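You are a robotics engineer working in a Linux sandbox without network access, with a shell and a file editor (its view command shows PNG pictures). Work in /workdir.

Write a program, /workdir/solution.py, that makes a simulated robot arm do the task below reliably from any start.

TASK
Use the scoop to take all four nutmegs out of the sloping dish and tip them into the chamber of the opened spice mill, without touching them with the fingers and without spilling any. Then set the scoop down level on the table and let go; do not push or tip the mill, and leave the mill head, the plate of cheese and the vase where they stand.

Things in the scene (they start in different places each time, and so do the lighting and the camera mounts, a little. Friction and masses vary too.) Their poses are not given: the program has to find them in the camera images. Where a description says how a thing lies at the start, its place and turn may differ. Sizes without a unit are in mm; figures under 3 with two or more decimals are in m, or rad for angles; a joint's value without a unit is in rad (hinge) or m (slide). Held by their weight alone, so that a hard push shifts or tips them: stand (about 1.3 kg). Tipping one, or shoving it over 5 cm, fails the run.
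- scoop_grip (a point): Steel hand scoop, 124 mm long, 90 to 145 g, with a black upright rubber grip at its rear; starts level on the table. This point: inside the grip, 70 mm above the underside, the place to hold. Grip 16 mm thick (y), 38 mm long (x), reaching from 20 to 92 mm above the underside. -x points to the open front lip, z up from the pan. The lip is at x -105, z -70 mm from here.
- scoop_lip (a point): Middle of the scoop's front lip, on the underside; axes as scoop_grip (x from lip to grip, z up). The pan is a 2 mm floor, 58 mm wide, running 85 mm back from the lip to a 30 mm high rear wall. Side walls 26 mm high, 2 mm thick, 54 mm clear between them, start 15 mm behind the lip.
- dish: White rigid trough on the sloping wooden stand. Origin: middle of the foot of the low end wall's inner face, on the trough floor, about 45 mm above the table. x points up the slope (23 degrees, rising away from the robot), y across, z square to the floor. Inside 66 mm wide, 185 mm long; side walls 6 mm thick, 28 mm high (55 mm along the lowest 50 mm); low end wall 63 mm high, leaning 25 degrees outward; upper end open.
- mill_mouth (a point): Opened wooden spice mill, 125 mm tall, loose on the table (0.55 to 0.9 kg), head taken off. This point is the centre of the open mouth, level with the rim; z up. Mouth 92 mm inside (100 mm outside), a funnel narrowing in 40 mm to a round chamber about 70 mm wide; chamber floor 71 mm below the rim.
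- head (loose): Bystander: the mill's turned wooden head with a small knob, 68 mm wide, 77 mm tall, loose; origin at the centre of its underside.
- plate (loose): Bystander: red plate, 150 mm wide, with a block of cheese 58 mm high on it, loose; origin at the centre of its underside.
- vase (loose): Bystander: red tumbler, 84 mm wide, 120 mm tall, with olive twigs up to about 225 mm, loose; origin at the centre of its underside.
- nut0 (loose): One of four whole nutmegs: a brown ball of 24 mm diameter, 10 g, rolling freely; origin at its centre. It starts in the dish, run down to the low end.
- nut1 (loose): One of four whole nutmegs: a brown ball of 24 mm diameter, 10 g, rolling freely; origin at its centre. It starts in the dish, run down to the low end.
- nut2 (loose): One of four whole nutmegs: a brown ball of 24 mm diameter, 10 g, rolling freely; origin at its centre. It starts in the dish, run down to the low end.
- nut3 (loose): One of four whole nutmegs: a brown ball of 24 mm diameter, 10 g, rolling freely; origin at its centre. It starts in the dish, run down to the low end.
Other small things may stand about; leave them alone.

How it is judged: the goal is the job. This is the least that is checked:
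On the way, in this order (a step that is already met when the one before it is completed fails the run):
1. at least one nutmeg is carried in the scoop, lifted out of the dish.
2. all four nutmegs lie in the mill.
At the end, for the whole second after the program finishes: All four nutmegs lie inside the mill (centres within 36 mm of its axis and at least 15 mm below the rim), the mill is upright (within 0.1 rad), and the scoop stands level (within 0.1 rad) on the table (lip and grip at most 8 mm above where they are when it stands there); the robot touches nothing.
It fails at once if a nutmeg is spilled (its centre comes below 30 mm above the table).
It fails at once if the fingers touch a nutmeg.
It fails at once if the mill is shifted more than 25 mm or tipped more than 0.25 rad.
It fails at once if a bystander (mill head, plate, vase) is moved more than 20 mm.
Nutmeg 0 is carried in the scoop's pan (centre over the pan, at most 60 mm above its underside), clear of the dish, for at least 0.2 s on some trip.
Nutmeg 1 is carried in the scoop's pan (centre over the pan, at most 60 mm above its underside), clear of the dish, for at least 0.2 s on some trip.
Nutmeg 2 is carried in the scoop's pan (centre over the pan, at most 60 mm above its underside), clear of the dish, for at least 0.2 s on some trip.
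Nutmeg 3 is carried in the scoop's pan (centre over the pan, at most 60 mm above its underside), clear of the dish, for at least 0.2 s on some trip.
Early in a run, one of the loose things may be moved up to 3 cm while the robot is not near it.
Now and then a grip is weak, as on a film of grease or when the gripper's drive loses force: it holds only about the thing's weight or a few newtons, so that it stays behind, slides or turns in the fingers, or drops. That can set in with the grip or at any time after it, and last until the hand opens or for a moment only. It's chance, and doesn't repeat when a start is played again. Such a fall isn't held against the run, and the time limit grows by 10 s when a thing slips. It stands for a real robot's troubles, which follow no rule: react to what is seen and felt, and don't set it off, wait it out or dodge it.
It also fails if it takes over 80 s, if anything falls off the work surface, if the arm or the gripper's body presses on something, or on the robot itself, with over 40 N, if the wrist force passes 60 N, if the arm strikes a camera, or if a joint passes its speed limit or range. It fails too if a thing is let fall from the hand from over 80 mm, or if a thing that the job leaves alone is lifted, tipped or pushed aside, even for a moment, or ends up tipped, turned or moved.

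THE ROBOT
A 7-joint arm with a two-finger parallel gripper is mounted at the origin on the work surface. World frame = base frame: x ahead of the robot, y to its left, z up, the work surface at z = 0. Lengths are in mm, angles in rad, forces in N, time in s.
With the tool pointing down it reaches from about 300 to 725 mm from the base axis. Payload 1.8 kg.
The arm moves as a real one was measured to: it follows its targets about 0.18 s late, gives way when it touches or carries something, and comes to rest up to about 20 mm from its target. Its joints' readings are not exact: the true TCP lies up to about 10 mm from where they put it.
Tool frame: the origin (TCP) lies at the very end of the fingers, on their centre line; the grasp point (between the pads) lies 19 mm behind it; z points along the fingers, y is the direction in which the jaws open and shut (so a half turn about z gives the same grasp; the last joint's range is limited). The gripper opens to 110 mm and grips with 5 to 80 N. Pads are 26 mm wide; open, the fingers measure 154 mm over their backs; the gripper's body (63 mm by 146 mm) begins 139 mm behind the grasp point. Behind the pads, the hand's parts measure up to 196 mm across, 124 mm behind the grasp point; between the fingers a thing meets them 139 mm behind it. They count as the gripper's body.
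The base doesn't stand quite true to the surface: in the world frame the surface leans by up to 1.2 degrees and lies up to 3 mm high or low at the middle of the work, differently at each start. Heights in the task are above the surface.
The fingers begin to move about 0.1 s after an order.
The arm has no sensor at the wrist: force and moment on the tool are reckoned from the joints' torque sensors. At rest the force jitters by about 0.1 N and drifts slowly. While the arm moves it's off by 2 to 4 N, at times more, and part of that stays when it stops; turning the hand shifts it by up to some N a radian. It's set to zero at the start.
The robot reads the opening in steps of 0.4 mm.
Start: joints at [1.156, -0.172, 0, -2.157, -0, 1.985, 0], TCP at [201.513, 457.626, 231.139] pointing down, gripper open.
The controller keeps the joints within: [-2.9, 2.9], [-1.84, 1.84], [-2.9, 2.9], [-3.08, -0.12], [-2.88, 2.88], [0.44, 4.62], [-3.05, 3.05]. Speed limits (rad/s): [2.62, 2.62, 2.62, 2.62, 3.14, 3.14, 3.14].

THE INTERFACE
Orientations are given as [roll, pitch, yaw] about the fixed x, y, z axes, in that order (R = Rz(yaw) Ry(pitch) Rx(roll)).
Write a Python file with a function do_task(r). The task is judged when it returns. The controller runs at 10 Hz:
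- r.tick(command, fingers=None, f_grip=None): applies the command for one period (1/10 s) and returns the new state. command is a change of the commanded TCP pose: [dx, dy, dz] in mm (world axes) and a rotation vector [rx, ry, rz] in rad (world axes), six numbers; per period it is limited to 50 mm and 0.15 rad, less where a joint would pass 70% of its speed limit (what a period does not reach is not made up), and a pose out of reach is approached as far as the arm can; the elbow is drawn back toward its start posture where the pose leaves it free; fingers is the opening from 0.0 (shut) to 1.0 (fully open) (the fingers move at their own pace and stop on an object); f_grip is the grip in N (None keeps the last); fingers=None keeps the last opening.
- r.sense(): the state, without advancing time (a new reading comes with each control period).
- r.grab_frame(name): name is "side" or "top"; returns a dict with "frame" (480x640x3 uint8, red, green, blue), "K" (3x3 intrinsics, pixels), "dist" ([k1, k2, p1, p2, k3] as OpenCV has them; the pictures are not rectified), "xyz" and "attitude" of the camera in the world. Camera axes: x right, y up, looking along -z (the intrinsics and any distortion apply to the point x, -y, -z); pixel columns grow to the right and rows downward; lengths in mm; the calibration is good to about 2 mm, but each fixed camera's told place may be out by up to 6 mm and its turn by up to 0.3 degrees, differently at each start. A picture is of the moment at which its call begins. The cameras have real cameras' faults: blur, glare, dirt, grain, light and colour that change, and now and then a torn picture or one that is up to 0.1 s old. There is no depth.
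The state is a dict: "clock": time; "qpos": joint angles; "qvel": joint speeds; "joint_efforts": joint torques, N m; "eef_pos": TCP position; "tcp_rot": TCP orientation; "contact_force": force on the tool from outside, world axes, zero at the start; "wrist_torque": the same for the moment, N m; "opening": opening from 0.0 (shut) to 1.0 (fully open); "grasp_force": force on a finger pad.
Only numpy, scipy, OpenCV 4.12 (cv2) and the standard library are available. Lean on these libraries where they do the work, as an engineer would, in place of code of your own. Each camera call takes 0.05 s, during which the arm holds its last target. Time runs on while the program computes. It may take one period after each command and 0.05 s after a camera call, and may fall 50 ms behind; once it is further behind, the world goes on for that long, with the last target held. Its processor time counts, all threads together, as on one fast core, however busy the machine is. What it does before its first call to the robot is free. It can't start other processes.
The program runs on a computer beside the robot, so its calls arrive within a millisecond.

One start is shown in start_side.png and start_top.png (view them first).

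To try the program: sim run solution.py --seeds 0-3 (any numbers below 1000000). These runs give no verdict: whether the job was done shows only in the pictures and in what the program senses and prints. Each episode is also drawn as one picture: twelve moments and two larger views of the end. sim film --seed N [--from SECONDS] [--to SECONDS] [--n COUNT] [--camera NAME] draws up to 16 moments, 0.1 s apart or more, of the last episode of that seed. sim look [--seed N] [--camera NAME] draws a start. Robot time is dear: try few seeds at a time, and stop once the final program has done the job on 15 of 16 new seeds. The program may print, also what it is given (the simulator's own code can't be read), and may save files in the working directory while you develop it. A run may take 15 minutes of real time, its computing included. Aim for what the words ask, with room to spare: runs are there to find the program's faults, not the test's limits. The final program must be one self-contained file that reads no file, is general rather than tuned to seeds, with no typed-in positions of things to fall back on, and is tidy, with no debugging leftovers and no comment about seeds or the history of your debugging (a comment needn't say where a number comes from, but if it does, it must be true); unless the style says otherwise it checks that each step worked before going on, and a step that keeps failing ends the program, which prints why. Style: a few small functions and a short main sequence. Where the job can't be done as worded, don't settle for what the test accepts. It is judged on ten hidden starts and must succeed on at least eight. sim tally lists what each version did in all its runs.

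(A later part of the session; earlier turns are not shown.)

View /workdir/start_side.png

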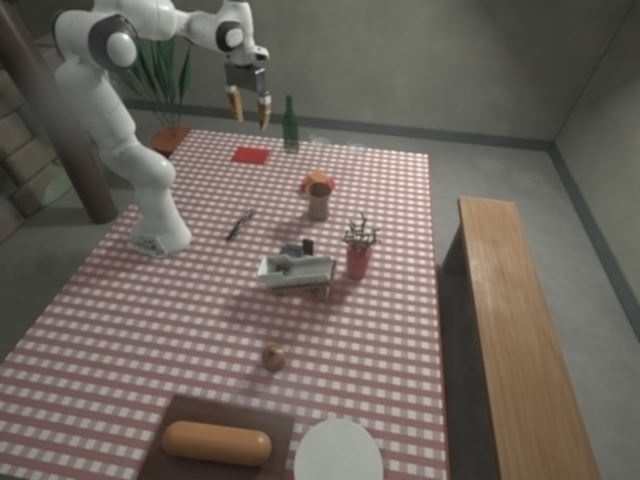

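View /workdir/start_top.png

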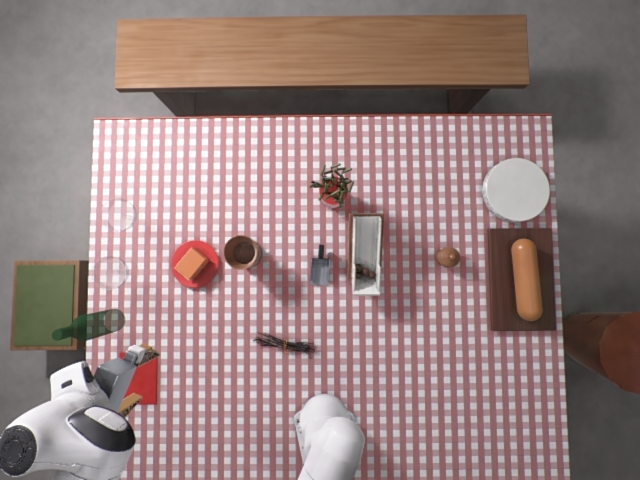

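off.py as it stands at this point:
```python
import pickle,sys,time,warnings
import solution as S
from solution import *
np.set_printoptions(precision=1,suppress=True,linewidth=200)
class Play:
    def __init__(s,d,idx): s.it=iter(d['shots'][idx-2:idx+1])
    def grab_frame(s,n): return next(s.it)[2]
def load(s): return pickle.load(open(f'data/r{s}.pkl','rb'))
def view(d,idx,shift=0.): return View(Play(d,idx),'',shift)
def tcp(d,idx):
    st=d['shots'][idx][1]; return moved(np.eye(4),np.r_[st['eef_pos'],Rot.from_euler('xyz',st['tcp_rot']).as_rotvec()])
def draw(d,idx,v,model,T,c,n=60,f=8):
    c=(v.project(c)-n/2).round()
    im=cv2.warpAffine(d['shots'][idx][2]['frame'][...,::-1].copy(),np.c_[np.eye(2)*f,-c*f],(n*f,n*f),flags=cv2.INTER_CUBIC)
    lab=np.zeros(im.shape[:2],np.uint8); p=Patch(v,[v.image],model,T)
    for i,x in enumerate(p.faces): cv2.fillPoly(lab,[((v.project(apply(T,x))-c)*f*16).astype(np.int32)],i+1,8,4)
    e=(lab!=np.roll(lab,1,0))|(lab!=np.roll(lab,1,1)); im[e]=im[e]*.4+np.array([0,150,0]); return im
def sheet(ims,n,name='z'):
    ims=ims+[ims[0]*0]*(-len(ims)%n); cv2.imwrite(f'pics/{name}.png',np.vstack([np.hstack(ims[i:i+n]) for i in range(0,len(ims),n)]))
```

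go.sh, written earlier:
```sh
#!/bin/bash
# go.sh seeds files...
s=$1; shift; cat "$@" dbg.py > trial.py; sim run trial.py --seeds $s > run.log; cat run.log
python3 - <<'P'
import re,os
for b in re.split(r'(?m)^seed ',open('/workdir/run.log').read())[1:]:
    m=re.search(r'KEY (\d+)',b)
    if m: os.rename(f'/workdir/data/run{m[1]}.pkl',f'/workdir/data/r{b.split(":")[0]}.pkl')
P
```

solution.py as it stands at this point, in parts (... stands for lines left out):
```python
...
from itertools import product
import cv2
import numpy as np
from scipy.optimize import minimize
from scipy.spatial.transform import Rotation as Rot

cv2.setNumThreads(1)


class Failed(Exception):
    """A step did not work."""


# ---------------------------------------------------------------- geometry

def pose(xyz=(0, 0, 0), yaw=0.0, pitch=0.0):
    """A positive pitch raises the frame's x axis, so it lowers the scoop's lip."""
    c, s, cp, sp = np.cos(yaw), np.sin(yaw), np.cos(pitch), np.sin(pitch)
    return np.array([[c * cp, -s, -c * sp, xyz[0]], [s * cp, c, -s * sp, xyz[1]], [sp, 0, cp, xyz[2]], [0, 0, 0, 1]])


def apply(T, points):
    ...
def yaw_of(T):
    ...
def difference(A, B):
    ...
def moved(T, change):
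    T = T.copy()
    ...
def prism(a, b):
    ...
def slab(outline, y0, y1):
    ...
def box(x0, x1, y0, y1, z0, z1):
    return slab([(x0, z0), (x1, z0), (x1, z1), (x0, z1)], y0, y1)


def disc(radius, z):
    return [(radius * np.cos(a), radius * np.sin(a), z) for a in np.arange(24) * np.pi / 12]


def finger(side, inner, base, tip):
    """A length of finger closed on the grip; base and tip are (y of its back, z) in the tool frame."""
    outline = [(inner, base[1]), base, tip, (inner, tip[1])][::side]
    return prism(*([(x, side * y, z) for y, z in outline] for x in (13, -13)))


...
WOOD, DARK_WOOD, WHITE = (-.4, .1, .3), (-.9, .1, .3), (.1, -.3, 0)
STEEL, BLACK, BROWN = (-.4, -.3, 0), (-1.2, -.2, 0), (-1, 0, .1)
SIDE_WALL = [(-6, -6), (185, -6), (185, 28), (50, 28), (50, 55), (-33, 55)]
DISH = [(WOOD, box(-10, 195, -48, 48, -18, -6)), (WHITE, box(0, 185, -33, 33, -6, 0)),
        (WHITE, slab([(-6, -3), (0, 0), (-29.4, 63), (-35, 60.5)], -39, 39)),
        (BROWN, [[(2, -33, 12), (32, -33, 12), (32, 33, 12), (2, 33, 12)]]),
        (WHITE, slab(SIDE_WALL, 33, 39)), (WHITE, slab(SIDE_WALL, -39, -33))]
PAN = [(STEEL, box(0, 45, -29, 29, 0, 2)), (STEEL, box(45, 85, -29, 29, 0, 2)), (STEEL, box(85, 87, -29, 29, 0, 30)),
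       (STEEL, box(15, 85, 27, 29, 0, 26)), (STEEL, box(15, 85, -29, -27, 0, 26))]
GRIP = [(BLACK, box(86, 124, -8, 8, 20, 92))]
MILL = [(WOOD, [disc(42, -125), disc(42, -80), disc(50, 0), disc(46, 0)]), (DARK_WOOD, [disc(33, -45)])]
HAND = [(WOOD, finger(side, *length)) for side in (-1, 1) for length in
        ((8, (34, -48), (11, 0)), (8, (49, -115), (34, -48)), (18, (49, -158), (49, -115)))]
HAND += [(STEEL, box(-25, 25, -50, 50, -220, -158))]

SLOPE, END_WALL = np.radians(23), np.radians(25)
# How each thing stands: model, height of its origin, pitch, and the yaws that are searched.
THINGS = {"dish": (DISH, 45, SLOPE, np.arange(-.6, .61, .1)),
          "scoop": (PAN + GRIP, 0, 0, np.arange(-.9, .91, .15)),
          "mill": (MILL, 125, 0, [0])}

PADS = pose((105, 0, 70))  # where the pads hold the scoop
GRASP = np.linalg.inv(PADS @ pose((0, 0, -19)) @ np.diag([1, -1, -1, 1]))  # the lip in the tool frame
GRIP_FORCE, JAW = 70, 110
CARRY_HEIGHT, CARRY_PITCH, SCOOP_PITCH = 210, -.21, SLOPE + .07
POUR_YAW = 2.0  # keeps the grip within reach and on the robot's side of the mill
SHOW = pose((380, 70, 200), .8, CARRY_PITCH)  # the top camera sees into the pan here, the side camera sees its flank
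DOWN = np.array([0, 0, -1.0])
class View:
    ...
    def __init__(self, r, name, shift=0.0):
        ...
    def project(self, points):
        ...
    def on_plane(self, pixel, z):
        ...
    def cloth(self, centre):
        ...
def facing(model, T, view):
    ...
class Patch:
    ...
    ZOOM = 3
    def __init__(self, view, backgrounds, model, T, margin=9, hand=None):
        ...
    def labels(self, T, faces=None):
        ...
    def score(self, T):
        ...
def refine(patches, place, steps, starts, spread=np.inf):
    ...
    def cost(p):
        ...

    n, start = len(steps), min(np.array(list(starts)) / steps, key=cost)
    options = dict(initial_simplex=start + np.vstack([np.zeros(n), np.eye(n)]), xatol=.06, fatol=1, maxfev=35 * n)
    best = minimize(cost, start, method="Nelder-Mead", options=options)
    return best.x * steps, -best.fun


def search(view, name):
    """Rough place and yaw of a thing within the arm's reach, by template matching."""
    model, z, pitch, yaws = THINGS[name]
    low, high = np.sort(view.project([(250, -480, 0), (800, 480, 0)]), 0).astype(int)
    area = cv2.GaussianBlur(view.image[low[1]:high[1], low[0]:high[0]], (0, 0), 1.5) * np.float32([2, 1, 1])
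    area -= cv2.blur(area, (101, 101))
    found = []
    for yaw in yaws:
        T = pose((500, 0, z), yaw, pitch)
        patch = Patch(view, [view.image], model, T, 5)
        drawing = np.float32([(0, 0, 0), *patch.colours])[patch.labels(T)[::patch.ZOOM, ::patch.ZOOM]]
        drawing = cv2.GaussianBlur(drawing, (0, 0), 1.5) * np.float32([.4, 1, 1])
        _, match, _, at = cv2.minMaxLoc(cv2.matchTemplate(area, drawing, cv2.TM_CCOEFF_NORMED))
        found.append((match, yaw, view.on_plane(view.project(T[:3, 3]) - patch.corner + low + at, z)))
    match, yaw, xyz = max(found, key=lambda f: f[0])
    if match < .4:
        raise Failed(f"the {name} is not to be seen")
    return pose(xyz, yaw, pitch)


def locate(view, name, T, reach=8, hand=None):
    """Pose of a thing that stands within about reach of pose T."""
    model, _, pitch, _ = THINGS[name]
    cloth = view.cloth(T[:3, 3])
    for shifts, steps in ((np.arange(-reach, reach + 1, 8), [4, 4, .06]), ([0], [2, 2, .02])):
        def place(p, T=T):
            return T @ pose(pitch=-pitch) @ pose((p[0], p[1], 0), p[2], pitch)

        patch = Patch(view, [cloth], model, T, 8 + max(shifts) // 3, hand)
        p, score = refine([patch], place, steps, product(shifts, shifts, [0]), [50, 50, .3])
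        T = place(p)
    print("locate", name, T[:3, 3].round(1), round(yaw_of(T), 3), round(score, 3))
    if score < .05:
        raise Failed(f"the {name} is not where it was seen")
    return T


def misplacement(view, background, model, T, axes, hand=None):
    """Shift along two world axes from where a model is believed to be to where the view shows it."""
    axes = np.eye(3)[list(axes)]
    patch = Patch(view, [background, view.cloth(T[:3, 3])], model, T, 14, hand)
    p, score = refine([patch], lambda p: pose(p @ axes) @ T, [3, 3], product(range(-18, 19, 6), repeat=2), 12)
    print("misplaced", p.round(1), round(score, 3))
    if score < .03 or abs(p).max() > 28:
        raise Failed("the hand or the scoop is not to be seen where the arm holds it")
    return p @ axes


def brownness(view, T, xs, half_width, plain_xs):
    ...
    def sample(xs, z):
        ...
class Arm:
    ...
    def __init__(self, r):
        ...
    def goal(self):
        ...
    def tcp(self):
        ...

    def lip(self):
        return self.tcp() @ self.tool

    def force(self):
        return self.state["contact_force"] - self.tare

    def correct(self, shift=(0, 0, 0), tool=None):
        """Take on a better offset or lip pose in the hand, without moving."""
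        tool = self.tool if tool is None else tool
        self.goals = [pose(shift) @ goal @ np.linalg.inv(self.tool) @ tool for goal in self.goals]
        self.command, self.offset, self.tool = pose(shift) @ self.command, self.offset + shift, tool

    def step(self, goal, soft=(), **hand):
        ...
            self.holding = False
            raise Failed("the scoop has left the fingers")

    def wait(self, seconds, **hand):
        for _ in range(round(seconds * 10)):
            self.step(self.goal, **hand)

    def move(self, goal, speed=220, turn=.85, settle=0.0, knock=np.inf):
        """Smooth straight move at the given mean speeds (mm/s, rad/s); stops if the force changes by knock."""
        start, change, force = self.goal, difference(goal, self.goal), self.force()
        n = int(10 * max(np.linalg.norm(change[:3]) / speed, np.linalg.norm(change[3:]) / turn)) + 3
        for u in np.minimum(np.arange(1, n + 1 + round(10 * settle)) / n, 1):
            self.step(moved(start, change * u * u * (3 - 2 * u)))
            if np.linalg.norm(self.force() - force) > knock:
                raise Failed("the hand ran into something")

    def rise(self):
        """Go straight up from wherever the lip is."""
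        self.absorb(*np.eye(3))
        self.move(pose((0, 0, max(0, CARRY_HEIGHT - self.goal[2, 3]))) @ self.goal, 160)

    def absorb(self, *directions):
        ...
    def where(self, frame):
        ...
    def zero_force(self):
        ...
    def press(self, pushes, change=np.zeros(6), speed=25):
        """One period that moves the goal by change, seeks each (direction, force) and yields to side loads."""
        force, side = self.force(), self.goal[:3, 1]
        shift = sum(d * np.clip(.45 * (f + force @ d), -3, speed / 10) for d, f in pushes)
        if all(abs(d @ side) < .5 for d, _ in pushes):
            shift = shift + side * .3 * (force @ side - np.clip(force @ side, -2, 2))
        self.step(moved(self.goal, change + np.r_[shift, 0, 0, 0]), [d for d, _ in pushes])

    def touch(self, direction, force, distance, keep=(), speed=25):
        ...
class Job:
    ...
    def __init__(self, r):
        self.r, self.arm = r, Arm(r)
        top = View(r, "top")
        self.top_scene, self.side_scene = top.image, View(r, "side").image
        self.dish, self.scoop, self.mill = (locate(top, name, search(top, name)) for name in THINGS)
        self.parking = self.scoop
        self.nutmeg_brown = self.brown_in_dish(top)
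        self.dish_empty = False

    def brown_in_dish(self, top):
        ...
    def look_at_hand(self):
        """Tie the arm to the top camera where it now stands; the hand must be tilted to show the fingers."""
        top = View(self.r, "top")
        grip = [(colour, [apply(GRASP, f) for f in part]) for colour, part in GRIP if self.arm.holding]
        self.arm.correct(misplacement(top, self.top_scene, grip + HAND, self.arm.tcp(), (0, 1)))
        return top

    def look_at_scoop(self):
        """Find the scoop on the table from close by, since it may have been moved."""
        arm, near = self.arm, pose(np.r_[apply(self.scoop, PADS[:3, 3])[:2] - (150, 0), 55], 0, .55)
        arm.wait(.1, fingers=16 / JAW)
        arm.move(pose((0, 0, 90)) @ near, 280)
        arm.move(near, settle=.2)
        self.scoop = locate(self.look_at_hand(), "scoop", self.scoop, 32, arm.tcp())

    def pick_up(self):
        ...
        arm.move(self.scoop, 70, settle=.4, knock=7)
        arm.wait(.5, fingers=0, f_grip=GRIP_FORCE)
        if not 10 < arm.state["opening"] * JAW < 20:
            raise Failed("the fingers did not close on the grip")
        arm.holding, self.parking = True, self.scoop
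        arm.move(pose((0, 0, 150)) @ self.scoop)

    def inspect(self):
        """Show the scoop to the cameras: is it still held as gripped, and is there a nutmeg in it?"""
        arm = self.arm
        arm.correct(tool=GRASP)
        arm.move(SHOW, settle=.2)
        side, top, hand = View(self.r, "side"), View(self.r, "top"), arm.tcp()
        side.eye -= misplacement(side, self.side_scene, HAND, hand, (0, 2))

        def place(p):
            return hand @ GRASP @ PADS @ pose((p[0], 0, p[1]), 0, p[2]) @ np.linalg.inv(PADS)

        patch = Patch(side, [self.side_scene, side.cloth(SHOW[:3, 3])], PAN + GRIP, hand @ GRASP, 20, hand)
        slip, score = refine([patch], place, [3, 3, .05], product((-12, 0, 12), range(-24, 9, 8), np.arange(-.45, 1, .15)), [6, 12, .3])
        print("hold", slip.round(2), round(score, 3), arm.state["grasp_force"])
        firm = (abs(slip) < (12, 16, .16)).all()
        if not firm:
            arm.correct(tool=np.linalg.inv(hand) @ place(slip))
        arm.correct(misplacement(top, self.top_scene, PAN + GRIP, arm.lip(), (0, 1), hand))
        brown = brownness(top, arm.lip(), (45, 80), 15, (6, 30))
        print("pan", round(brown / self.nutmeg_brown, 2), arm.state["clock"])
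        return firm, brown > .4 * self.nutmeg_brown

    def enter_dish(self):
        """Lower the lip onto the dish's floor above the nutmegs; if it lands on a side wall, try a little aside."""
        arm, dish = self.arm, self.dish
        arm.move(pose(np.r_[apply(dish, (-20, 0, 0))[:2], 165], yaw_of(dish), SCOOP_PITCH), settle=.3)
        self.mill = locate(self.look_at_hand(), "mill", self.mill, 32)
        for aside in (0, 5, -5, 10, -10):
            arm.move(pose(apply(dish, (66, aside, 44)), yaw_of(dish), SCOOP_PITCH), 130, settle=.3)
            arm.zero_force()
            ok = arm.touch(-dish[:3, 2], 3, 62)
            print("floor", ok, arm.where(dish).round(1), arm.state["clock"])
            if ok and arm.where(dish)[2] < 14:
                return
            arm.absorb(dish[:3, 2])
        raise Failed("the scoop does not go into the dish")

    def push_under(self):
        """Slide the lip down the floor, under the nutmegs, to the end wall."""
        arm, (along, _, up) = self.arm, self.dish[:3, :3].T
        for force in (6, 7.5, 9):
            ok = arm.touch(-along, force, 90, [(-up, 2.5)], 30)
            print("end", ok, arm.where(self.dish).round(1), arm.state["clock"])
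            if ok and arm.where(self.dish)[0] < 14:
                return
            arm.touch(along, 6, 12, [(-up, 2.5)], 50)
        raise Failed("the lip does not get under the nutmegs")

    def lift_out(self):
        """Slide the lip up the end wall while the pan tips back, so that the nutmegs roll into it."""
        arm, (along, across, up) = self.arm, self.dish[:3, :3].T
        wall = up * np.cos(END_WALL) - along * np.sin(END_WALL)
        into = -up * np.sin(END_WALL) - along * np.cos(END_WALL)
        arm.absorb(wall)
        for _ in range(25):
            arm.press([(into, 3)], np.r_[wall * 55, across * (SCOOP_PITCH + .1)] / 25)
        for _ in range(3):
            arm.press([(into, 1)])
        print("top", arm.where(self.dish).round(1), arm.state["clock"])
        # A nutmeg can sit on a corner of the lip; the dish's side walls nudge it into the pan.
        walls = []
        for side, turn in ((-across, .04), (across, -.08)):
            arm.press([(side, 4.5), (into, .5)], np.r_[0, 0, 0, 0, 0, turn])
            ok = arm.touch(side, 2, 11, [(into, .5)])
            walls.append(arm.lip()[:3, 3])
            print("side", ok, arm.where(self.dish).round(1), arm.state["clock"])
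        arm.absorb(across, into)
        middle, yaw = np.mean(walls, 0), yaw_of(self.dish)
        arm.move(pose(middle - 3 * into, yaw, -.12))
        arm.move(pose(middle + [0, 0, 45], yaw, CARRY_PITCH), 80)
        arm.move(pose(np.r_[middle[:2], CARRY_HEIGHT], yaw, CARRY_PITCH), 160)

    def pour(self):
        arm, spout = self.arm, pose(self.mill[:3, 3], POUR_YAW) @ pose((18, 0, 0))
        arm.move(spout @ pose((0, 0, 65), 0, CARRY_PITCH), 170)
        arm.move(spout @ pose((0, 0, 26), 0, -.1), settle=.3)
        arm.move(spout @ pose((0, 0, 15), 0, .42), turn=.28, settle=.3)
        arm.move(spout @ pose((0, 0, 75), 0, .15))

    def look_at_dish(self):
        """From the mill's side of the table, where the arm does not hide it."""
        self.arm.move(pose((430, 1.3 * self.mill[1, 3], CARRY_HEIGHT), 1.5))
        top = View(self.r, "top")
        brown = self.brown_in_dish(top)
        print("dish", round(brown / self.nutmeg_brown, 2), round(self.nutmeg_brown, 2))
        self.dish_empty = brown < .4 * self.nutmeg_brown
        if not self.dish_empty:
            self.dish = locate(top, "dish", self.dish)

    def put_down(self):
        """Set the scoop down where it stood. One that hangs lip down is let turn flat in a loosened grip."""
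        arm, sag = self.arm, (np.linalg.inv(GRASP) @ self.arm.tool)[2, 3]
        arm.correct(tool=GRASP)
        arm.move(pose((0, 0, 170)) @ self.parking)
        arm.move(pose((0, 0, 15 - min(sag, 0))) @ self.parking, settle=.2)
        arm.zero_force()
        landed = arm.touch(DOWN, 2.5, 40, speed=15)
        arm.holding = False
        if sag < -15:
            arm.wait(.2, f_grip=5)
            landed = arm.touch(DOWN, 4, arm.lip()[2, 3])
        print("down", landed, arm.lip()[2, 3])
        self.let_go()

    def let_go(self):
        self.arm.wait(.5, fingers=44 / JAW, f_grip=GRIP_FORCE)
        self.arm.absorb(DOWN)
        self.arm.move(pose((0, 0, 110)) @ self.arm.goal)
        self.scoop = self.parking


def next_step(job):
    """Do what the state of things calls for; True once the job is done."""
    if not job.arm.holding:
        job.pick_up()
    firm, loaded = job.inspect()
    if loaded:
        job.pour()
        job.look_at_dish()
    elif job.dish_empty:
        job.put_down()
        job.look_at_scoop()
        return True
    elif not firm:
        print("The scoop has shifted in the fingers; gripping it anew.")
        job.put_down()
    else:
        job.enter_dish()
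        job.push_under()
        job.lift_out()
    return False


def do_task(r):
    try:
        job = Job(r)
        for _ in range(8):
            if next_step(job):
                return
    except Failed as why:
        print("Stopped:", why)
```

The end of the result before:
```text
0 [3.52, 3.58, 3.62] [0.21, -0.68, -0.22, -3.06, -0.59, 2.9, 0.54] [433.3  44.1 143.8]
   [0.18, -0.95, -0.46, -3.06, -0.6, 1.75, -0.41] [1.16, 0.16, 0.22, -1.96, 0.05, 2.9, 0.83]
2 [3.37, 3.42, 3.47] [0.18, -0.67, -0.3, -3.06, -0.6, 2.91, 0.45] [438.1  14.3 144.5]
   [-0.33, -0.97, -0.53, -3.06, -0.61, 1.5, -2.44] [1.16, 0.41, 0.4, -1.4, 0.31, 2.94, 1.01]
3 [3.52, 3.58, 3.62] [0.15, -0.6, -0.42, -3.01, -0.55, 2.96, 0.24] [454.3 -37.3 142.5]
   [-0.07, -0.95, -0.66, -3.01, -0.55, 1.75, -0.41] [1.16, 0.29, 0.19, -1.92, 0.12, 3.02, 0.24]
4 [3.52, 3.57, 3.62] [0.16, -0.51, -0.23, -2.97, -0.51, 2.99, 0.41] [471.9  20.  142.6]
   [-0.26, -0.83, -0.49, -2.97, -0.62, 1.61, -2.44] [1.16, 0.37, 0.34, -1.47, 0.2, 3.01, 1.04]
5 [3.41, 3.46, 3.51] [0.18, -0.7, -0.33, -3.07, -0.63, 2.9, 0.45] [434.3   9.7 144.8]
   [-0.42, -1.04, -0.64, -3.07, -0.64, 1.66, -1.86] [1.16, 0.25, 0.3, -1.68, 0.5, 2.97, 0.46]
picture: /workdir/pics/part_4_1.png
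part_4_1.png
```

```bash
cd /workdir; cat > o6.py <<'E'
from off import *
ims=[]
grip = [(c, [apply(GRASP, f) for f in part]) for c, part in GRIP]
for s in (0,2,4,5):
    d=load(s);F=d['fits'];bg=view(d,2).image
    for f in F:
        if d['shots'][f['idx']][0]=='top' and len(f['p'])==2 and 240<f['T'][2,3]<290 and f['T'][2,2]>-.95:
            v=view(d,f['idx']);T=pose([*-f['p'],0])@f['T']
            cl=v.cloth(T[:3,3]);line=f'{s}'
            for name,model,yel in (('full',grip+HAND,0),('fing',grip+[HAND[i] for i in (0,1,3,4)],0),('yel',grip+[HAND[i] for i in (0,1,3,4)],1)):
                P=Patch(v,[bg,cl],model,T,14)
                if yel:
                    P.free=P.labels(T,list(facing([(0,box(-40,40,-110,110,-330,-165)),(0,box(30,75,-10,90,-290,-235))],T,v))[1]).ravel()==0
                for sp in (12,6):
                    p,sc=refine([P],lambda p:pose([*p,0])@T,[3,3],product(range(-18,19,6),repeat=2),sp);line+=f' | {name}{sp} {p} {sc:.3f}'
                ims.append(draw(d,f['idx'],v,model,pose([*p,0])@T,apply(T,(0,0,-90))))
            print(line)
sheet(ims,3)
E
python3 o6.py
```

View /workdir/pics/z.png

```text
0 | full12 [-27.  17.] 0.120 | full6 [-5.2 -0.3] 0.110 | fing12 [ 2.6 -3.8] 0.118 | fing6 [ 2.6 -3.8] 0.117 | yel12 [ 3.8 -3.8] 0.115 | yel6 [ 3.9 -3.7] 0.114
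2 | full12 [-4.9 -6.6] 0.118 | full6 [-4.3 -5.6] 0.115 | fing12 [ -2.8 -10.2] 0.117 | fing6 [-3.7 -8.8] 0.113 | yel12 [-5.6 -7.7] 0.102 | yel6 [-5.7 -6.6] 0.098
4 | full12 [-5.5 -7.8] 0.115 | full6 [-3.9 -5.5] 0.113 | fing12 [-3.2 -7.7] 0.128 | fing6 [-3.9 -7.4] 0.125 | yel12 [-6.9 -6.8] 0.126 | yel6 [-6.7 -6.8] 0.122
5 | full12 [3.1 4. ] 0.147 | full6 [2.9 4.7] 0.146 | fing12 [3.3 6.1] 0.137 | fing6 [2.6 4.8] 0.136 | yel12 [4.3 6.9] 0.144 | yel6 [4.2 6. ] 0.142
```

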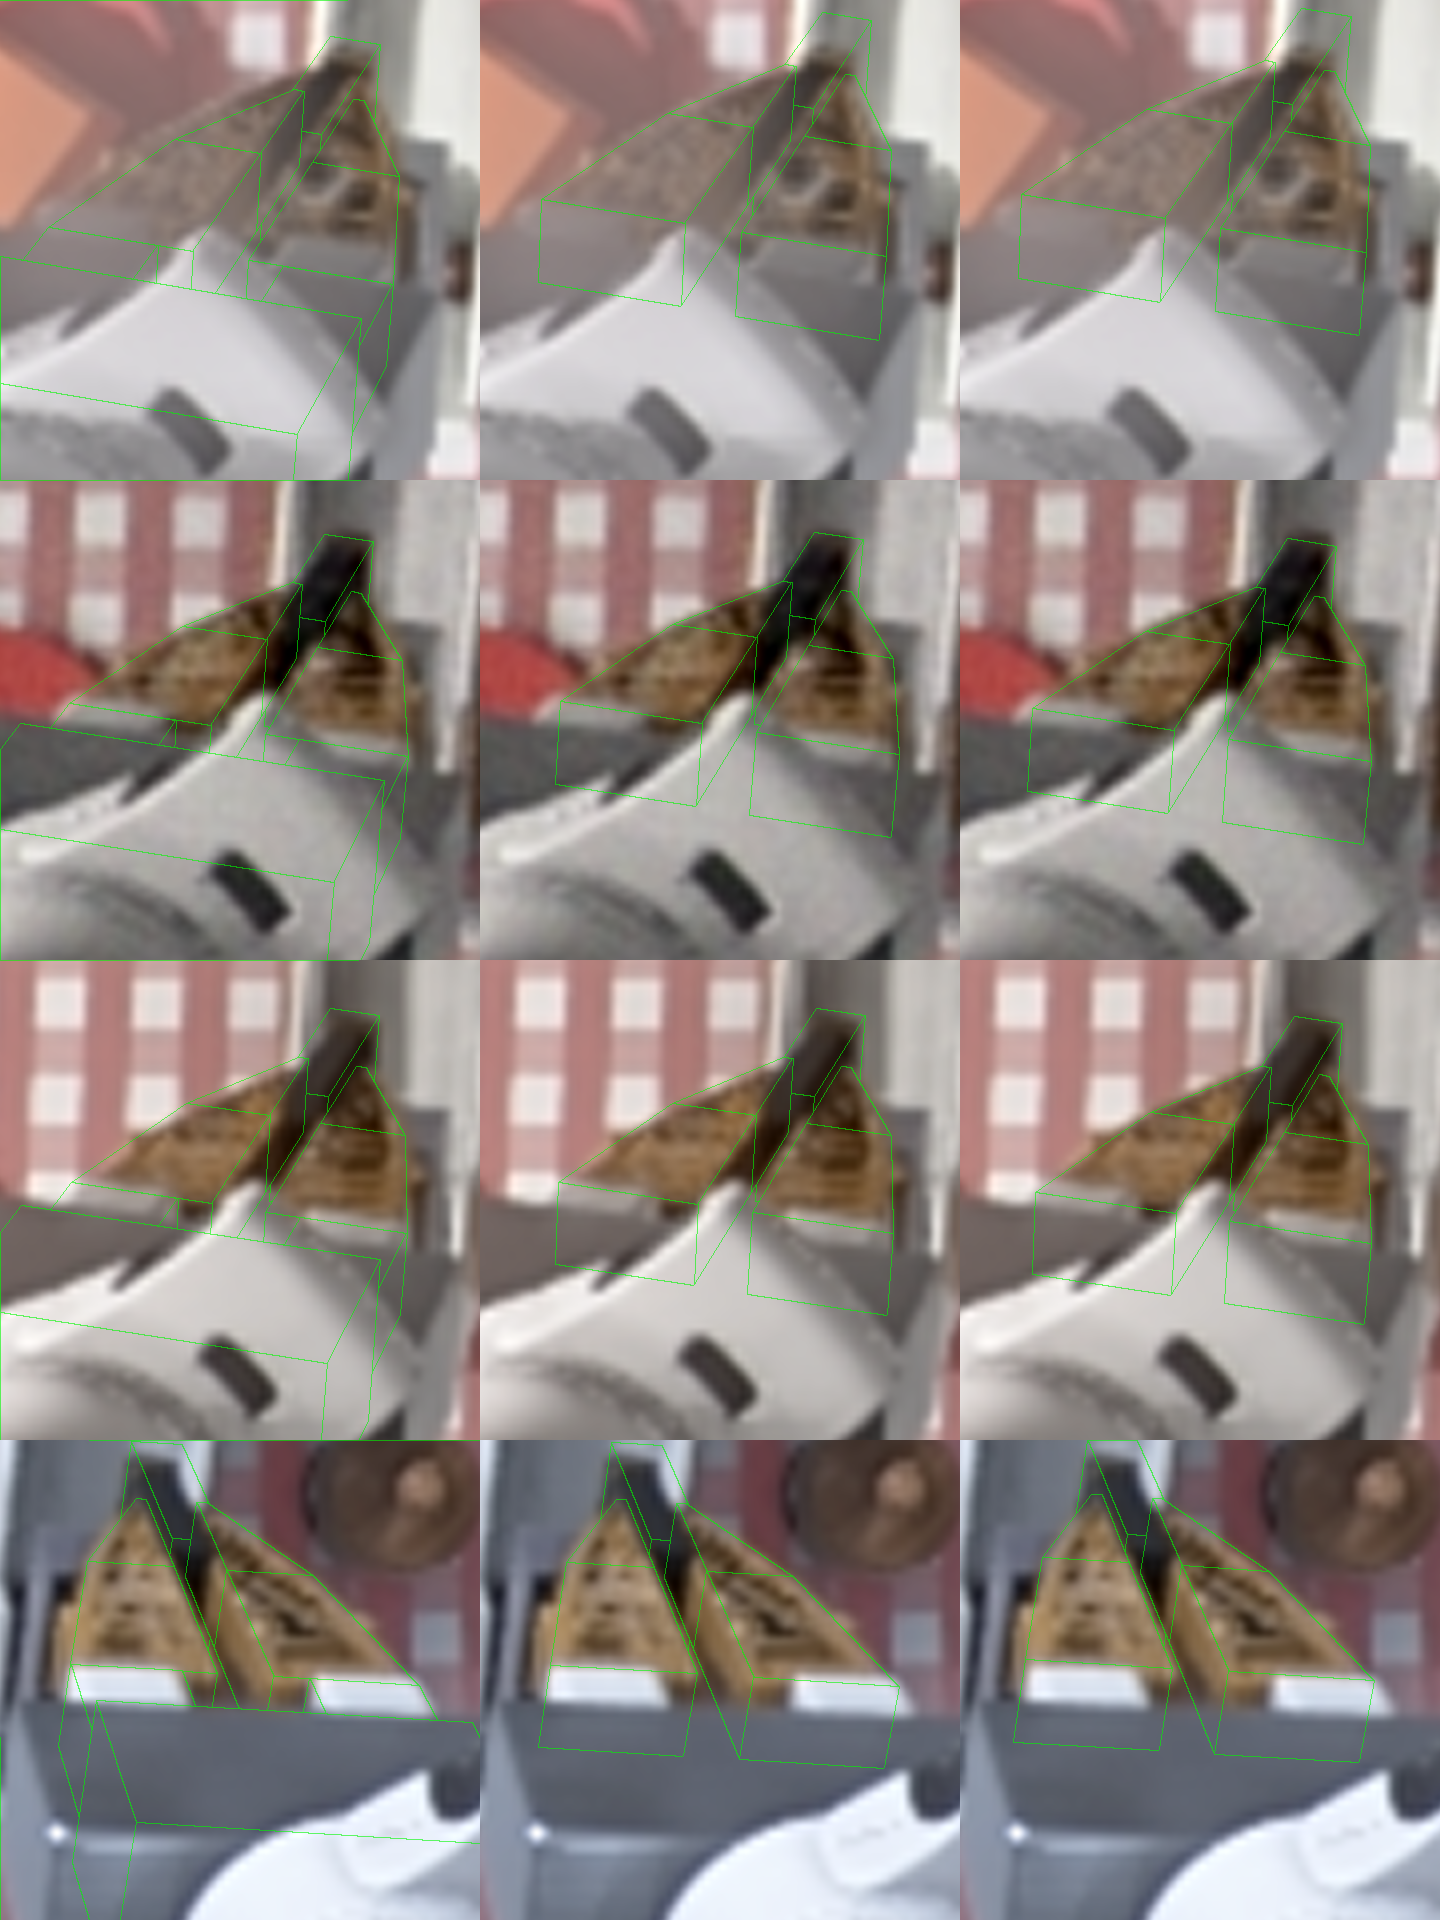

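```bash
cd /workdir; python3 - <<'E'
s=open('solution.py').read()
def rep(a,b):
    global s
    assert s.count(a)==1,a
    s=s.replace(a,b)
def span(a,b,new):
    global s
    i=s.index(a);j=s.index(b,i) if b else len(s)
    s=s[:i]+new+s[j:]
span('HAND = [','SLOPE, END_WALL','''FINGERS = [(WOOD, finger(side, *length)) for side in (-1, 1) for length in (((34, -48), (11, 0)), ((49, -115), (34, -48)))]
HAND = FINGERS + [(STEEL, box(-13, 13, -49, 49, -158, -115)), (STEEL, box(-25, 25, -50, 50, -220, -158))]

''')
rep("def finger(side, inner, base, tip):","def finger(side, base, tip):")
rep("[(inner, base[1]), base, tip, (inner, tip[1])]","[(8, base[1]), base, tip, (8, tip[1])]")
rep('''    """A step did not work."""
''','''    """A step did not work."""


class Slipping(Failed):
    """The grip gives way while the scoop is in the dish."""
''')
rep('''def search(view, name):
    """Rough place and yaw of a thing within the arm's reach, by template matching."""
    model, z, pitch, yaws = THINGS[name]''','''def search(view, name, turn=.8):
    """Rough pose of a thing within the arm's reach and yawed by up to turn, by template matching."""
    model, z, pitch = THINGS[name]''')
rep("for yaw in yaws:","for yaw in np.arange(-turn, turn + .01, .13):")
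span("# How each thing","PADS = ",'''THINGS = {"dish": (DISH, 45, SLOPE), "scoop": (PAN + GRIP, 0, 0), "mill": (MILL, 125, 0)}  # model, height, pitch
''')
rep("def locate(view, name, T, reach=8, hand=None):","def locate(view, name, T, reach=8, hand=None, scenes=()):")
rep("model, _, pitch, _ = THINGS[name]","model, _, pitch = THINGS[name]")
rep("Patch(view, [cloth], model","Patch(view, [cloth, *scenes], model")
rep("product(range(-18, 19, 6), repeat=2), 12)","product(range(-18, 19, 6), repeat=2), 10)")
rep("knock=np.inf):","knock=15):")
rep("@ self.goal, 160)","@ self.goal, 160, knock=np.inf)")
rep("    def correct(self,",'''    def grip_is_weak(self):
        return self.state["grasp_force"] < GRIP_FORCE / 3

    def correct(self,''')
rep("        force, side = self.force(), self.goal[:3, 1]\n",'''        if self.holding and self.grip_is_weak():
            raise Slipping("the grip has lost its force")
        force, side = self.force(), self.goal[:3, 1]
''')
rep('''        self.dish, self.scoop, self.mill = (locate(top, name, search(top, name)) for name in THINGS)
        self.parking = self.scoop
''','''        self.dish = locate(top, "dish", search(top, "dish"))
        self.scoop, self.mill = search(top, "scoop"), search(top, "mill", 0)
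        self.home, self.parking = self.arm.goal, None
''')
rep("grip + HAND, self.arm.tcp()","grip + FINGERS, self.arm.tcp()")
span("    def look_at_scoop","    def inspect",'''    def search_scoop(self):
        """Get the arm out of the picture and find the scoop, on the table or lying in the dish."""
        self.arm.move(self.home, 300)
        top = View(self.r, "top")
        self.scoop = search(top, "scoop", np.pi)
        x, y, _ = apply(np.linalg.inv(self.dish), top.on_plane(top.project(apply(self.scoop, (60, 0, 0))), 100))
        if 0 < x < 185 and abs(y) < 33:
            self.scoop = self.dish @ pose((32, 0, 0))

    def look_at_scoop(self, speed=280):
        """Fix the scoop's pose from close by, with the fingers in the same picture."""
        arm, (x, y, z) = self.arm, apply(self.scoop, PADS[:3, 3])
        arm.wait(.1, fingers=16 / JAW)
        arm.move(pose((max(x - 115, 385), y + 100, z + 90), 0, .55), speed, settle=.3)
        scenes = [self.top_scene] if z > 100 else []
        self.scoop = locate(self.look_at_hand(), "scoop", self.scoop, 32, arm.tcp(), scenes)

    def pick_up(self):
        arm = self.arm
        self.look_at_scoop(130 if self.parking is None else 280)
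        room = np.linalg.norm((self.mill - self.scoop @ PADS)[:2, 3]) - 50
        arm.wait(.1, fingers=np.clip(2 * (room - 38), 44, 70) / JAW)
        arm.move(self.scoop @ pose((0, 0, 100)))
        arm.move(self.scoop @ pose((0, 0, 58)), settle=.2)
        arm.move(self.scoop, 70, settle=.4, knock=7)
        arm.wait(.7, fingers=0, f_grip=GRIP_FORCE)
        if not 10 < arm.state["opening"] * JAW < 20 or arm.grip_is_weak():
            raise Failed("the fingers did not close firmly on the grip")
        if self.parking is None:
            self.parking = self.scoop
        arm.holding = True
        arm.move(pose((0, 0, 150)) @ self.scoop)

''')
span("        firm = (abs(slip)","        arm.correct(misplacement(top",'''        x, _, z = (np.linalg.inv(hand @ GRASP) @ place(slip))[:3, 3]
        print("   lip", round(x, 1), round(z, 1))
        firm = abs(x) < 14 and abs(z) < 18 and abs(slip[2]) < .28 and not arm.grip_is_weak()
        if not firm:
            arm.correct(tool=np.linalg.inv(hand) @ place(slip))
        if slip[2] > .35:
            return False, False
''')
rep("brown > .4 * self.nutmeg_brown\n","brown > .33 * self.nutmeg_brown\n")
rep("brown < .4 * self.nutmeg_brown\n","brown < .33 * self.nutmeg_brown\n")
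rep('''            if ok and arm.where(dish)[2] < 14:
''','''            if not ok:
                raise Slipping("the lip finds no floor")
            if arm.where(dish)[2] < 14:
''')
rep('''            if ok and arm.where(self.dish)[0] < 14:
''','''            if not ok:
                raise Slipping("the lip finds no end wall")
            if arm.where(self.dish)[0] < 14:
''')
rep("arm.touch(-dish[:3, 2], 3, 62)","arm.touch(-dish[:3, 2], 3, 60)")
rep("arm.touch(-along, force, 90,","arm.touch(-along, force, arm.where(self.dish)[0] + 18,")
span("        arm.zero_force()\n        landed",None,'''        arm.zero_force()
        arm.holding = False
        landed = arm.touch(DOWN, 2.5, 40, speed=15)
        if sag < -18:
            arm.wait(.2, f_grip=5)
            arm.touch(DOWN, 4, arm.lip()[2, 3])
        print("down", landed, arm.lip()[2, 3])
        if not landed:
            raise Failed("the scoop did not meet the table")
        self.let_go()
        self.scoop = self.parking

    def let_go(self):
        self.arm.holding = False
        self.arm.wait(.5, fingers=50 / JAW, f_grip=GRIP_FORCE)
        self.arm.rise(160)

    def recover(self, why):
        """Get clear after a failed step and look again at what may have changed."""
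        if self.arm.holding and not isinstance(why, Slipping):
            self.arm.rise()
            self.look_at_dish()
        else:
            self.let_go()
            self.search_scoop()


def next_step(job):
    """Do what the state of things calls for; True once the job is done."""
    if not job.arm.holding:
        job.pick_up()
    firm, loaded = job.inspect()
    if loaded:
        job.pour()
        job.look_at_dish()
    elif job.dish_empty:
        job.put_down()
        job.look_at_scoop()
        return True
    elif firm:
        job.enter_dish()
        job.push_under()
        job.lift_out()
    else:
        print("The scoop has shifted in the fingers; gripping it anew.")
        job.put_down()
    return False


def do_task(r):
    try:
        job, failures = Job(r), 0
        for _ in range(10):
            try:
                if next_step(job):
                    return
            except Failed as why:
                failures += 1
                if failures > 3:
                    raise
                print("Trying again:", why)
                job.recover(why)
        print("Stopped: the job makes no headway")
    except Failed as why:
        print("Stopped:", why)
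''')
rep("def rise(self):","def rise(self, height=CARRY_HEIGHT):")
rep("max(0, CARRY_HEIGHT - self.goal[2, 3])","max(0, height - self.goal[2, 3])")
open('solution.py','w').write(s)
E
./go.sh 0-11 solution.py | grep -v 'drawn'
```

```text
seed 0: ran (48.32 s, 0.82 s of it while the program computed)
  peaks (forces smoothed over 0.04 s; joint_speed as a share of its limit): {'wrist_N': 6.36, 'joint_speed': 0.46}
  printed:
    locate dish [463.4 193.3  45. ] -0.162 0.154
    misplaced [-0.7 -3.3] 0.17
    locate scoop [420.1  24.3   0. ] 0.004 0.21
    misplaced [-5.5  0.6] 0.158
    hold [-10.19  10.21   0.12] 0.154 68.68615280280608
       lip -1.4 -1.5
    misplaced [1.7 6.3] 0.16
    pan 0.11 10.0583
    misplaced [-1.5 -5.4] 0.112
    locate mill [ 541.4 -166.6  125. ] 0.049 0.181
    floor True [66.2 -0.6  0.4] 16.3917
    end True [ 6.7 -3.2  1.3] 19.8917
    top [-21.5  -4.1  43.8] 22.6917
    side False [-28.4 -15.4  49.1] 24.8917
    side True [-33.5 -11.9  48.5] 26.3917
    misplaced [-5.7  3.9] 0.148
    hold [-0.43  3.19  0.01] 0.154 69.97574385135522
       lip 0.2 2.3
    misplaced [-0.6  6.1] 0.117
    pan 1.16 29.8917
    dish 0.05 0.17
    misplaced [-6.9  1.1] 0.148
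    hold [-10.02  10.42   0.11] 0.135 69.99989434045347
       lip -1.7 -0.7
    misplaced [-0.1  1.1] 0.153
    pan 0.11 38.7417
    down True -1.3032433025728452
    misplaced [-1.3 -2.3] 0.147
    locate scoop [418.   21.9   0. ] 0.006 0.192
    KEY 446103 end 46.9
seed 1: ran (47.47 s, 0.97 s of it while the program computed)
  peaks (forces smoothed over 0.04 s; joint_speed as a share of its limit): {'wrist_N': 7.07, 'joint_speed': 0.47}
  printed:
    locate dish [ 467.9 -232.8   45. ] 0.136 0.169
    misplaced [-9.4  5.3] 0.137
    locate scoop [402.7 -24.5   0. ] 0.389 0.199
    misplaced [-0.8  2.6] 0.157
    hold [-0.2   2.65  0.  ] 0.165 68.98502138496042
       lip -0.2 2.6
    misplaced [-3.3  4.7] 0.149
    pan 0.03 9.7667
    misplaced [3.5 4.1] 0.141
    locate mill [512.2 264.8 125. ] -0.044 0.142
    floor True [65.6 -0.3 -1.6] 16.9083
    end True [ 6.1 -1.6  0.1] 20.5083
    top [-19.   -0.3  46. ] 23.3083
    side True [-16.3  -5.9  49.1] 24.0083
    side True [-9.6  1.5 53.1] 25.7083
    misplaced [ 1.  -8.9] 0.155
    hold [ 0.64 -0.66  0.01] 0.161 69.99735764591605
       lip 1.1 -1.3
    misplaced [-2.6 -5.5] 0.131
    pan 0.9 29.4083
    dish 0.03 0.23
    misplaced [  7.5 -10. ] 0.157
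    hold [-0.4   2.97 -0.01] 0.172 70.00006588586984
       lip -0.9 3.7
    misplaced [ 0.7 -0.1] 0.153
    pan 0.04 38.0417
    down True -0.9408644442418321
    misplaced [-0.1 -2.1] 0.129
    locate scoop [400.2 -25.4   0. ] 0.416 0.202
    KEY 448962 end 46.1
seed 2: ran (48.66 s, 0.86 s of it while the program computed)
  peaks (forces smoothed over 0.04 s; joint_speed as a share of its limit): {'wrist_N': 7.44, 'joint_speed': 0.51}
  printed:
    locate dish [487.2 185.1  45. ] -0.131 0.145
    misplaced [-0.5 -0.6] 0.138
    locate scoop [435.3  19.8   0. ] 0.022 0.188
    misplaced [ 0. -3.] 0.167
    hold [-6.44  8.7   0.12] 0.163 68.9501135418417
       lip 3.0 -3.7
    misplaced [1.7 2.5] 0.118
    pan 0.14 10.2667
    misplaced [-3.  -4.5] 0.117
    locate mill [ 606.1 -204.1  125. ] 0.003 0.189
    floor True [64.4  0.3  2.3] 17.0833
    end True [ 2.6 -1.2  3.2] 20.5833
    top [-21.6  -2.9  50.6] 23.3833
    side True [-18.8 -10.5  54.8] 24.6833
    side True [-22.1  -2.1  54.3] 26.0833
    misplaced [0. 0.] 0.154
    hold [0.   8.   0.05] 0.166 69.99940149780741
       lip 3.6 2.8
    misplaced [-0.8  4.5] 0.107
    pan 1.28 29.3833
    dish 0.04 0.29
    misplaced [ 0.1 -4.9] 0.163
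    hold [-8.33  6.82  0.1 ] 0.159 70.00010730103895
       lip -0.6 -3.6
    misplaced [1.8 1.4] 0.126
    pan 0.06 39.0333
    down True -1.0887216448563066
    misplaced [-1.4  0.3] 0.141
    locate scoop [431.9  17.7   0. ] 0.033 0.2
    KEY 435170 end 47.3
seed 3: ran (59.38 s, 1.18 s of it while the program computed)
  peaks (forces smoothed over 0.04 s; joint_speed as a share of its limit): {'wrist_N': 7.62, 'joint_speed': 0.54}
  printed:
    locate dish [ 486.2 -215.9   45. ] 0.02 0.169
    misplaced [-6.4 -4.3] 0.157
    locate scoop [463.6 -65.1   0. ] 0.233 0.144
    Trying again: the fingers did not close firmly on the grip
    misplaced [-0.3 -1.4] 0.146
    locate scoop [460.  -66.9   0. ] 0.283 0.151
    misplaced [2.8 5.1] 0.14
    hold [-11.44   9.49   0.16] 0.142 69.38824574253886
       lip 1.3 -6.6
    misplaced [-0.8  0.9] 0.135
    pan 0.21 22.6667
    misplaced [4.8 7.5] 0.125
    locate mill [578.5 136.7 125. ] 0.002 0.18
    floor True [66.5  0.6 -1.4] 29.3833
    end True [ 7.4 -0.9 -0.6] 33.1833
    top [-25.7   1.5  43. ] 35.9833
    side True [-26.8  -3.3  46.1] 36.8833
    side False [-25.6   7.7  44.2] 38.2833
    misplaced [-0.2 -1.5] 0.135
    hold [-14.03   4.33   0.11] 0.126 70.00251682595263
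       lip -5.8 -6.6
    misplaced [-5.2 -5.7] 0.121
    pan 0.42 41.9833
    dish 0.01 0.35
    misplaced [ 6.9 -4.7] 0.144
    hold [-13.56   7.33   0.19] 0.137 70.00028637940432
       lip 1.4 -11.0
    misplaced [ 0.2 -3. ] 0.141
    pan 0.2 50.175
    down True 2.0264402237065298
    misplaced [1.1 2.3] 0.152
    locate scoop [457.7 -62.4   0. ] 0.313 0.156
    KEY 427659 end 58.0
seed 4: ran (51.03 s, 0.93 s of it while the program computed)
  peaks (forces smoothed over 0.04 s; joint_speed as a share of its limit): {'wrist_N': 6.87, 'joint_speed': 0.52}
  printed:
    locate dish [484.3 195.9  45. ] -0.139 0.139
    misplaced [-8.6 -1.8] 0.147
    locate scoop [473.3  -5.2   0. ] 0.151 0.195
    misplaced [2.6 7.3] 0.147
    hold [ 0.74 10.85  0.1 ] 0.168 68.6661415159773
       lip 8.1 0.9
    misplaced [3.6 5.3] 0.122
    pan 0.2 10.4417
    misplaced [-4.4 -7.5] 0.126
    locate mill [ 529.8 -218.1  125. ] 0.079 0.186
    floor True [66.7 -1.  23.8] 15.9
    floor True [66.7  4.4 -3.4] 19.8
    end True [ 3.2  4.4 -1.4] 23.5
    top [-21.5  -0.5  46.4] 26.3
    side True [-18.8  -6.2  50.1] 27.6
    side True [-19.7   2.6  51.5] 28.8
    misplaced [1.3 3.6] 0.144
    hold [1.47 5.62 0.03] 0.164 68.75847558489113
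       lip 3.7 2.4
    misplaced [1.2 5.9] 0.105
    pan 1.13 32.3
    dish 0.15 0.31
    misplaced [-0.1 -0.7] 0.14
    hold [0.67 5.6  0.08] 0.16 69.99983288298608
       lip 6.5 -2.5
    misplaced [1.6 2.4] 0.128
    pan 0.17 41.6417
    down True -0.6872941038088243
    misplaced [-4.3 -3.1] 0.151
    locate scoop [470.   -6.6   0. ] 0.179 0.204
    KEY 444035 end 49.7
seed 5: ran (59.25 s, 1.45 s of it while the program computed)
  peaks (forces smoothed over 0.04 s; joint_speed as a share of its limit): {'wrist_N': 6.67, 'joint_speed': 0.49}
  printed:
    locate dish [ 412.4 -218.    45. ] -0.076 0.188
    misplaced [-6.1 -0.7] 0.152
    locate scoop [420.1 -14.8   0. ] 0.238 0.166
    Trying again: the fingers did not close firmly on the grip
    misplaced [ 0.5 -0.2] 0.155
    locate scoop [384.7  -4.2   0. ] 0.037 0.184
    misplaced [-1.4 -0.6] 0.156
    hold [-1.4   9.47  0.13] 0.151 69.35032679604774
       lip 8.5 -3.5
    misplaced [1.2 2.2] 0.145
    pan 0.07 21.925
    misplaced [-0.9  6.3] 0.14
    locate mill [571.4 210.5 125. ] 0.113 0.157
    floor True [66.4  0.2 -6. ] 28.7917
    end True [ 3.8 -0.5 -4.3] 32.5917
    top [-25.4  -0.1  40.9] 35.3917
    side True [-25.3  -4.1  43.3] 36.3917
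    side True [-20.5   6.5  44.5] 37.7917
    misplaced [-2.9 -4.3] 0.155
    hold [1.93 0.45 0.01] 0.161 69.99869999111979
       lip 2.8 -0.9
    misplaced [-0.5 -3. ] 0.16
    pan 0.54 41.3917
    dish 0.02 0.19
    misplaced [-0.   0.5] 0.158
    hold [-1.78  7.38  0.1 ] 0.149 70.00029137865567
       lip 6.0 -3.1
    misplaced [ 0.4 -1.2] 0.154
    pan 0.06 49.65
    down True -0.9948588867519348
    misplaced [-0.7 -4.9] 0.143
    locate scoop [382.6  -5.6   0. ] 0.053 0.184
    KEY 438584 end 57.9
seed 6: ran (41.77 s, 1.52 s of it while the program computed)
  peaks (forces smoothed over 0.04 s; joint_speed as a share of its limit): {'wrist_N': 15.53, 'joint_speed': 0.56}
  printed:
    locate dish [509.8 242.7  45. ] -0.044 0.146
    misplaced [-11.3  -1.6] 0.155
    locate scoop [452.6 -58.5   0. ] -0.154 0.124
    Trying again: the hand ran into something
    misplaced [ 0.5 -1.3] 0.151
    locate scoop [450.3 -60.5   0. ] -0.011 0.144
    Trying again: the hand ran into something
    misplaced [-0.8  1. ] 0.149
    locate scoop [450.3 -60.2   0. ] -0.014 0.148
    Trying again: the hand ran into something
    misplaced [-0.  -0.3] 0.151
    locate scoop [450.8 -60.2   0. ] -0.008 0.147
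    Stopped: the hand ran into something
    KEY 483099 end 40.5
seed 7: ran (47.31 s, 0.91 s of it while the program computed)
  peaks (forces smoothed over 0.04 s; joint_speed as a share of its limit): {'wrist_N': 6.23, 'joint_speed': 0.5}
  printed:
    locate dish [ 473.4 -151.1   45. ] -0.084 0.176
    misplaced [-9.3 -3.3] 0.159
    locate scoop [396.4  -9.4   0. ] -0.14 0.175
    misplaced [0.8 1.1] 0.189
    hold [-6.89  7.81  0.01] 0.13 69.54536383196114
       lip -5.9 6.3
    misplaced [1.9 2.4] 0.15
    pan 0.08 10.6083
    misplaced [-2.2  3.4] 0.123
    locate mill [563.7 214.2 125. ] -0.002 0.133
    floor True [65.8 -0.6 -1. ] 17.2667
    end True [ 2.6 -0.4 -0.7] 21.1667
    top [-32.5   3.3  45.3] 23.9667
    side True [-32.4  -0.5  46.1] 24.6667
    side True [-27.7   7.8  44.9] 25.9667
    misplaced [-0.8  0.4] 0.174
    hold [-0.67  2.43 -0.  ] 0.161 69.999411009303
       lip -0.9 2.7
    misplaced [-0.2 -1.6] 0.125
    pan 1.17 29.3667
    dish 0.0 0.32
    misplaced [ 1.3 -6.4] 0.185
    hold [-0.94  7.96  0.05] 0.127 70.00000994856237
       lip 2.6 2.9
    misplaced [ 2.6 -1.4] 0.144
    pan 0.07 37.625
    down True -0.32071187103238685
    misplaced [-2.7 -3.5] 0.159
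    locate scoop [392.7  -7.7   0. ] -0.149 0.184
    KEY 413366 end 46.0
seed 8: ran (52.89 s, 0.79 s of it while the program computed)
  peaks (forces smoothed over 0.04 s; joint_speed as a share of its limit): {'wrist_N': 5.99, 'joint_speed': 0.47}
  printed:
    locate dish [416.8 195.2  45. ] 0.083 0.151
    misplaced [-5.1 -3.6] 0.15
    locate scoop [399.4  41.1   0. ] -0.339 0.189
    misplaced [-0.2  1.5] 0.138
    hold [-7.21  6.49  0.1 ] 0.167 69.77512909859342
       lip 0.0 -3.3
    misplaced [2.  6.3] 0.143
    pan 0.07 10.6417
    misplaced [-4.7 -6.4] 0.139
    locate mill [ 604.3 -229.3  125. ] 0.034 0.19
    floor True [66.3 -1.4 27.2] 15.7667
    floor True [66.4  5.  -0.5] 19.3667
    end True [-2.7  4.   3.2] 23.2667
    top [-26.4   2.2  50.6] 26.0667
    side False [-20.6  -8.9  55.2] 28.3667
    side True [-19.8  -5.8  56.2] 29.8667
    misplaced [1.3 1.4] 0.138
    hold [-1.07  2.83  0.  ] 0.149 69.87668129582062
       lip -1.1 2.8
    misplaced [3.6 4.6] 0.102
    pan 1.24 32.9667
    dish 0.07 0.32
    misplaced [-3.5 -2.7] 0.142
    hold [-4.09  1.18  0.04] 0.149 70.00014431183445
       lip -1.5 -2.6
    misplaced [0.8 2.7] 0.145
    pan 0.07 42.8167
    down True -1.3184146020889003
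    misplaced [-1.6 -7.9] 0.142
    locate scoop [396.7  35.    0. ] -0.31 0.192
    KEY 468824 end 51.5
seed 9: ran (47.48 s, 0.78 s of it while the program computed)
  peaks (forces smoothed over 0.04 s; joint_speed as a share of its limit): {'wrist_N': 7.09, 'joint_speed': 0.54}
  printed:
    locate dish [ 521.3 -237.7   45. ] 0.084 0.146
    misplaced [0.4 1.9] 0.157
    locate scoop [461.6   3.1   0. ] 0.075 0.113
    misplaced [-6.   3.4] 0.142
    hold [0.22 7.64 0.04] 0.159 69.14758032693499
       lip 3.2 3.3
    misplaced [1.6 3.6] 0.104
    pan 0.04 10.2583
    misplaced [-1.5  3.3] 0.145
    locate mill [594.1 205.6 125. ] 0.001 0.167
    floor True [65.4  0.   0.5] 17.6
    end True [ 2.3 -0.2  2.2] 21.1
    top [-28.6   1.2  48.2] 23.9
    side True [-28.9   0.5  49.4] 24.4
    side True [-28.6   9.5  49.1] 26.1
    misplaced [-11.3  -1.8] 0.147
    hold [-2.17 -0.23  0.05] 0.16 69.99969515833072
       lip 1.6 -5.5
    misplaced [ 1.2 -1. ] 0.099
    pan 0.57 29.9
    dish 0.03 0.24
    misplaced [-11.6  -0.8] 0.15
    hold [-3.92  3.44  0.09] 0.158 70.00005899633834
       lip 3.1 -6.0
    misplaced [ 0.4 -1.1] 0.101
    pan 0.05 38.3583
    down True 1.410213155661836
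    misplaced [-2.  -6.2] 0.147
    locate scoop [458.5   1.8   0. ] 0.1 0.11
    KEY 455467 end 46.2
seed 10: ran (47.1 s, 0.8 s of it while the program computed)
  peaks (forces smoothed over 0.04 s; joint_speed as a share of its limit): {'wrist_N': 6.89, 'joint_speed': 0.5}
  printed:
    locate dish [453.5 193.1  45. ] -0.122 0.141
    misplaced [-5.7 -4.8] 0.12
    locate scoop [471.1  -0.5   0. ] 0.176 0.205
    misplaced [ 5.3 10.3] 0.126
    hold [2.21 8.91 0.04] 0.16 69.9999476859739
       lip 5.1 4.7
    misplaced [2.9 9.1] 0.118
    pan 0.12 10.1833
    misplaced [-3.2 -7.7] 0.119
    locate mill [ 565.1 -229.3  125. ] 0.036 0.188
    floor True [64.6 -0.1 10.3] 16.1333
    end True [-5.2 -2.8 14.1] 19.8333
    top [-22.3  -1.5  62.8] 22.6333
    side True [-24.8 -11.3  69.9] 23.9333
    side False [-24.3   0.   67.7] 25.6333
    misplaced [1.5 1.1] 0.116
    hold [ 1.88 11.11 -0.  ] 0.151 70.00135382488224
       lip 1.8 11.2
    misplaced [2.8 6.6] 0.084
    pan 1.12 28.9333
    dish 0.05 0.34
    misplaced [-2.1  4.9] 0.136
    hold [-3.46  5.71  0.13] 0.157 70.00022401178285
       lip 6.3 -7.1
    misplaced [0.4 1.2] 0.104
    pan 0.06 38.3833
    down True 9.608635481671683
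    misplaced [-4.1 -4.5] 0.138
    locate scoop [469.8  -2.6   0. ] 0.183 0.196
    KEY 482189 end 45.8
seed 11: ran (55.93 s, 0.82 s of it while the program computed)
  peaks (forces smoothed over 0.04 s; joint_speed as a share of its limit): {'wrist_N': 7.54, 'joint_speed': 0.51}
  printed:
    locate dish [440.9 259.1  45. ] -0.174 0.076
    misplaced [-11.2  -1.4] 0.146
    locate scoop [419.8  26.7   0. ] -0.056 0.155
    misplaced [ 7.  -0.4] 0.163
    hold [-1.35  6.66  0.14] 0.155 69.41153797255538
       lip 9.6 -7.5
    misplaced [1.4 6.1] 0.076
    pan -0.0 10.375
    misplaced [-2.3 -9.6] 0.111
    locate mill [ 511.5 -239.9  125. ] 0.02 0.189
    floor True [66.2 -1.6 25.5] 15.7083
    floor True [64.9  3.2 25.1] 18.0083
    floor True [63.8 -7.9 25.2] 20.3083
    floor True [65.6  9.6 -1.3] 23.6083
    end True [-0.8  5.  -1.3] 27.2083
    top [-23.4   3.2  46.2] 30.0083
    side False [-17.9  -8.3  52.4] 31.7083
    side True [-18.4  -4.6  54.1] 33.3083
    misplaced [8.3 5.6] 0.143
    hold [-3.    8.27  0.03] 0.154 69.99049208687893
       lip -0.8 5.1
    misplaced [-0.4  5.7] 0.12
    pan 0.73 36.7083
    dish 0.13 0.07
    misplaced [ 6.1 -3.4] 0.165
    hold [-0.9   0.53  0.04] 0.139 70.00000891806849
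       lip 2.2 -3.9
    misplaced [1.9 2.5] 0.141
    pan 0.04 46.2583
    down True -0.9056932132968143
    misplaced [-1.8 -2.7] 0.143
    locate scoop [416.5  24.5   0. ] -0.046 0.181
    KEY 425320 end 54.6
12 run
```

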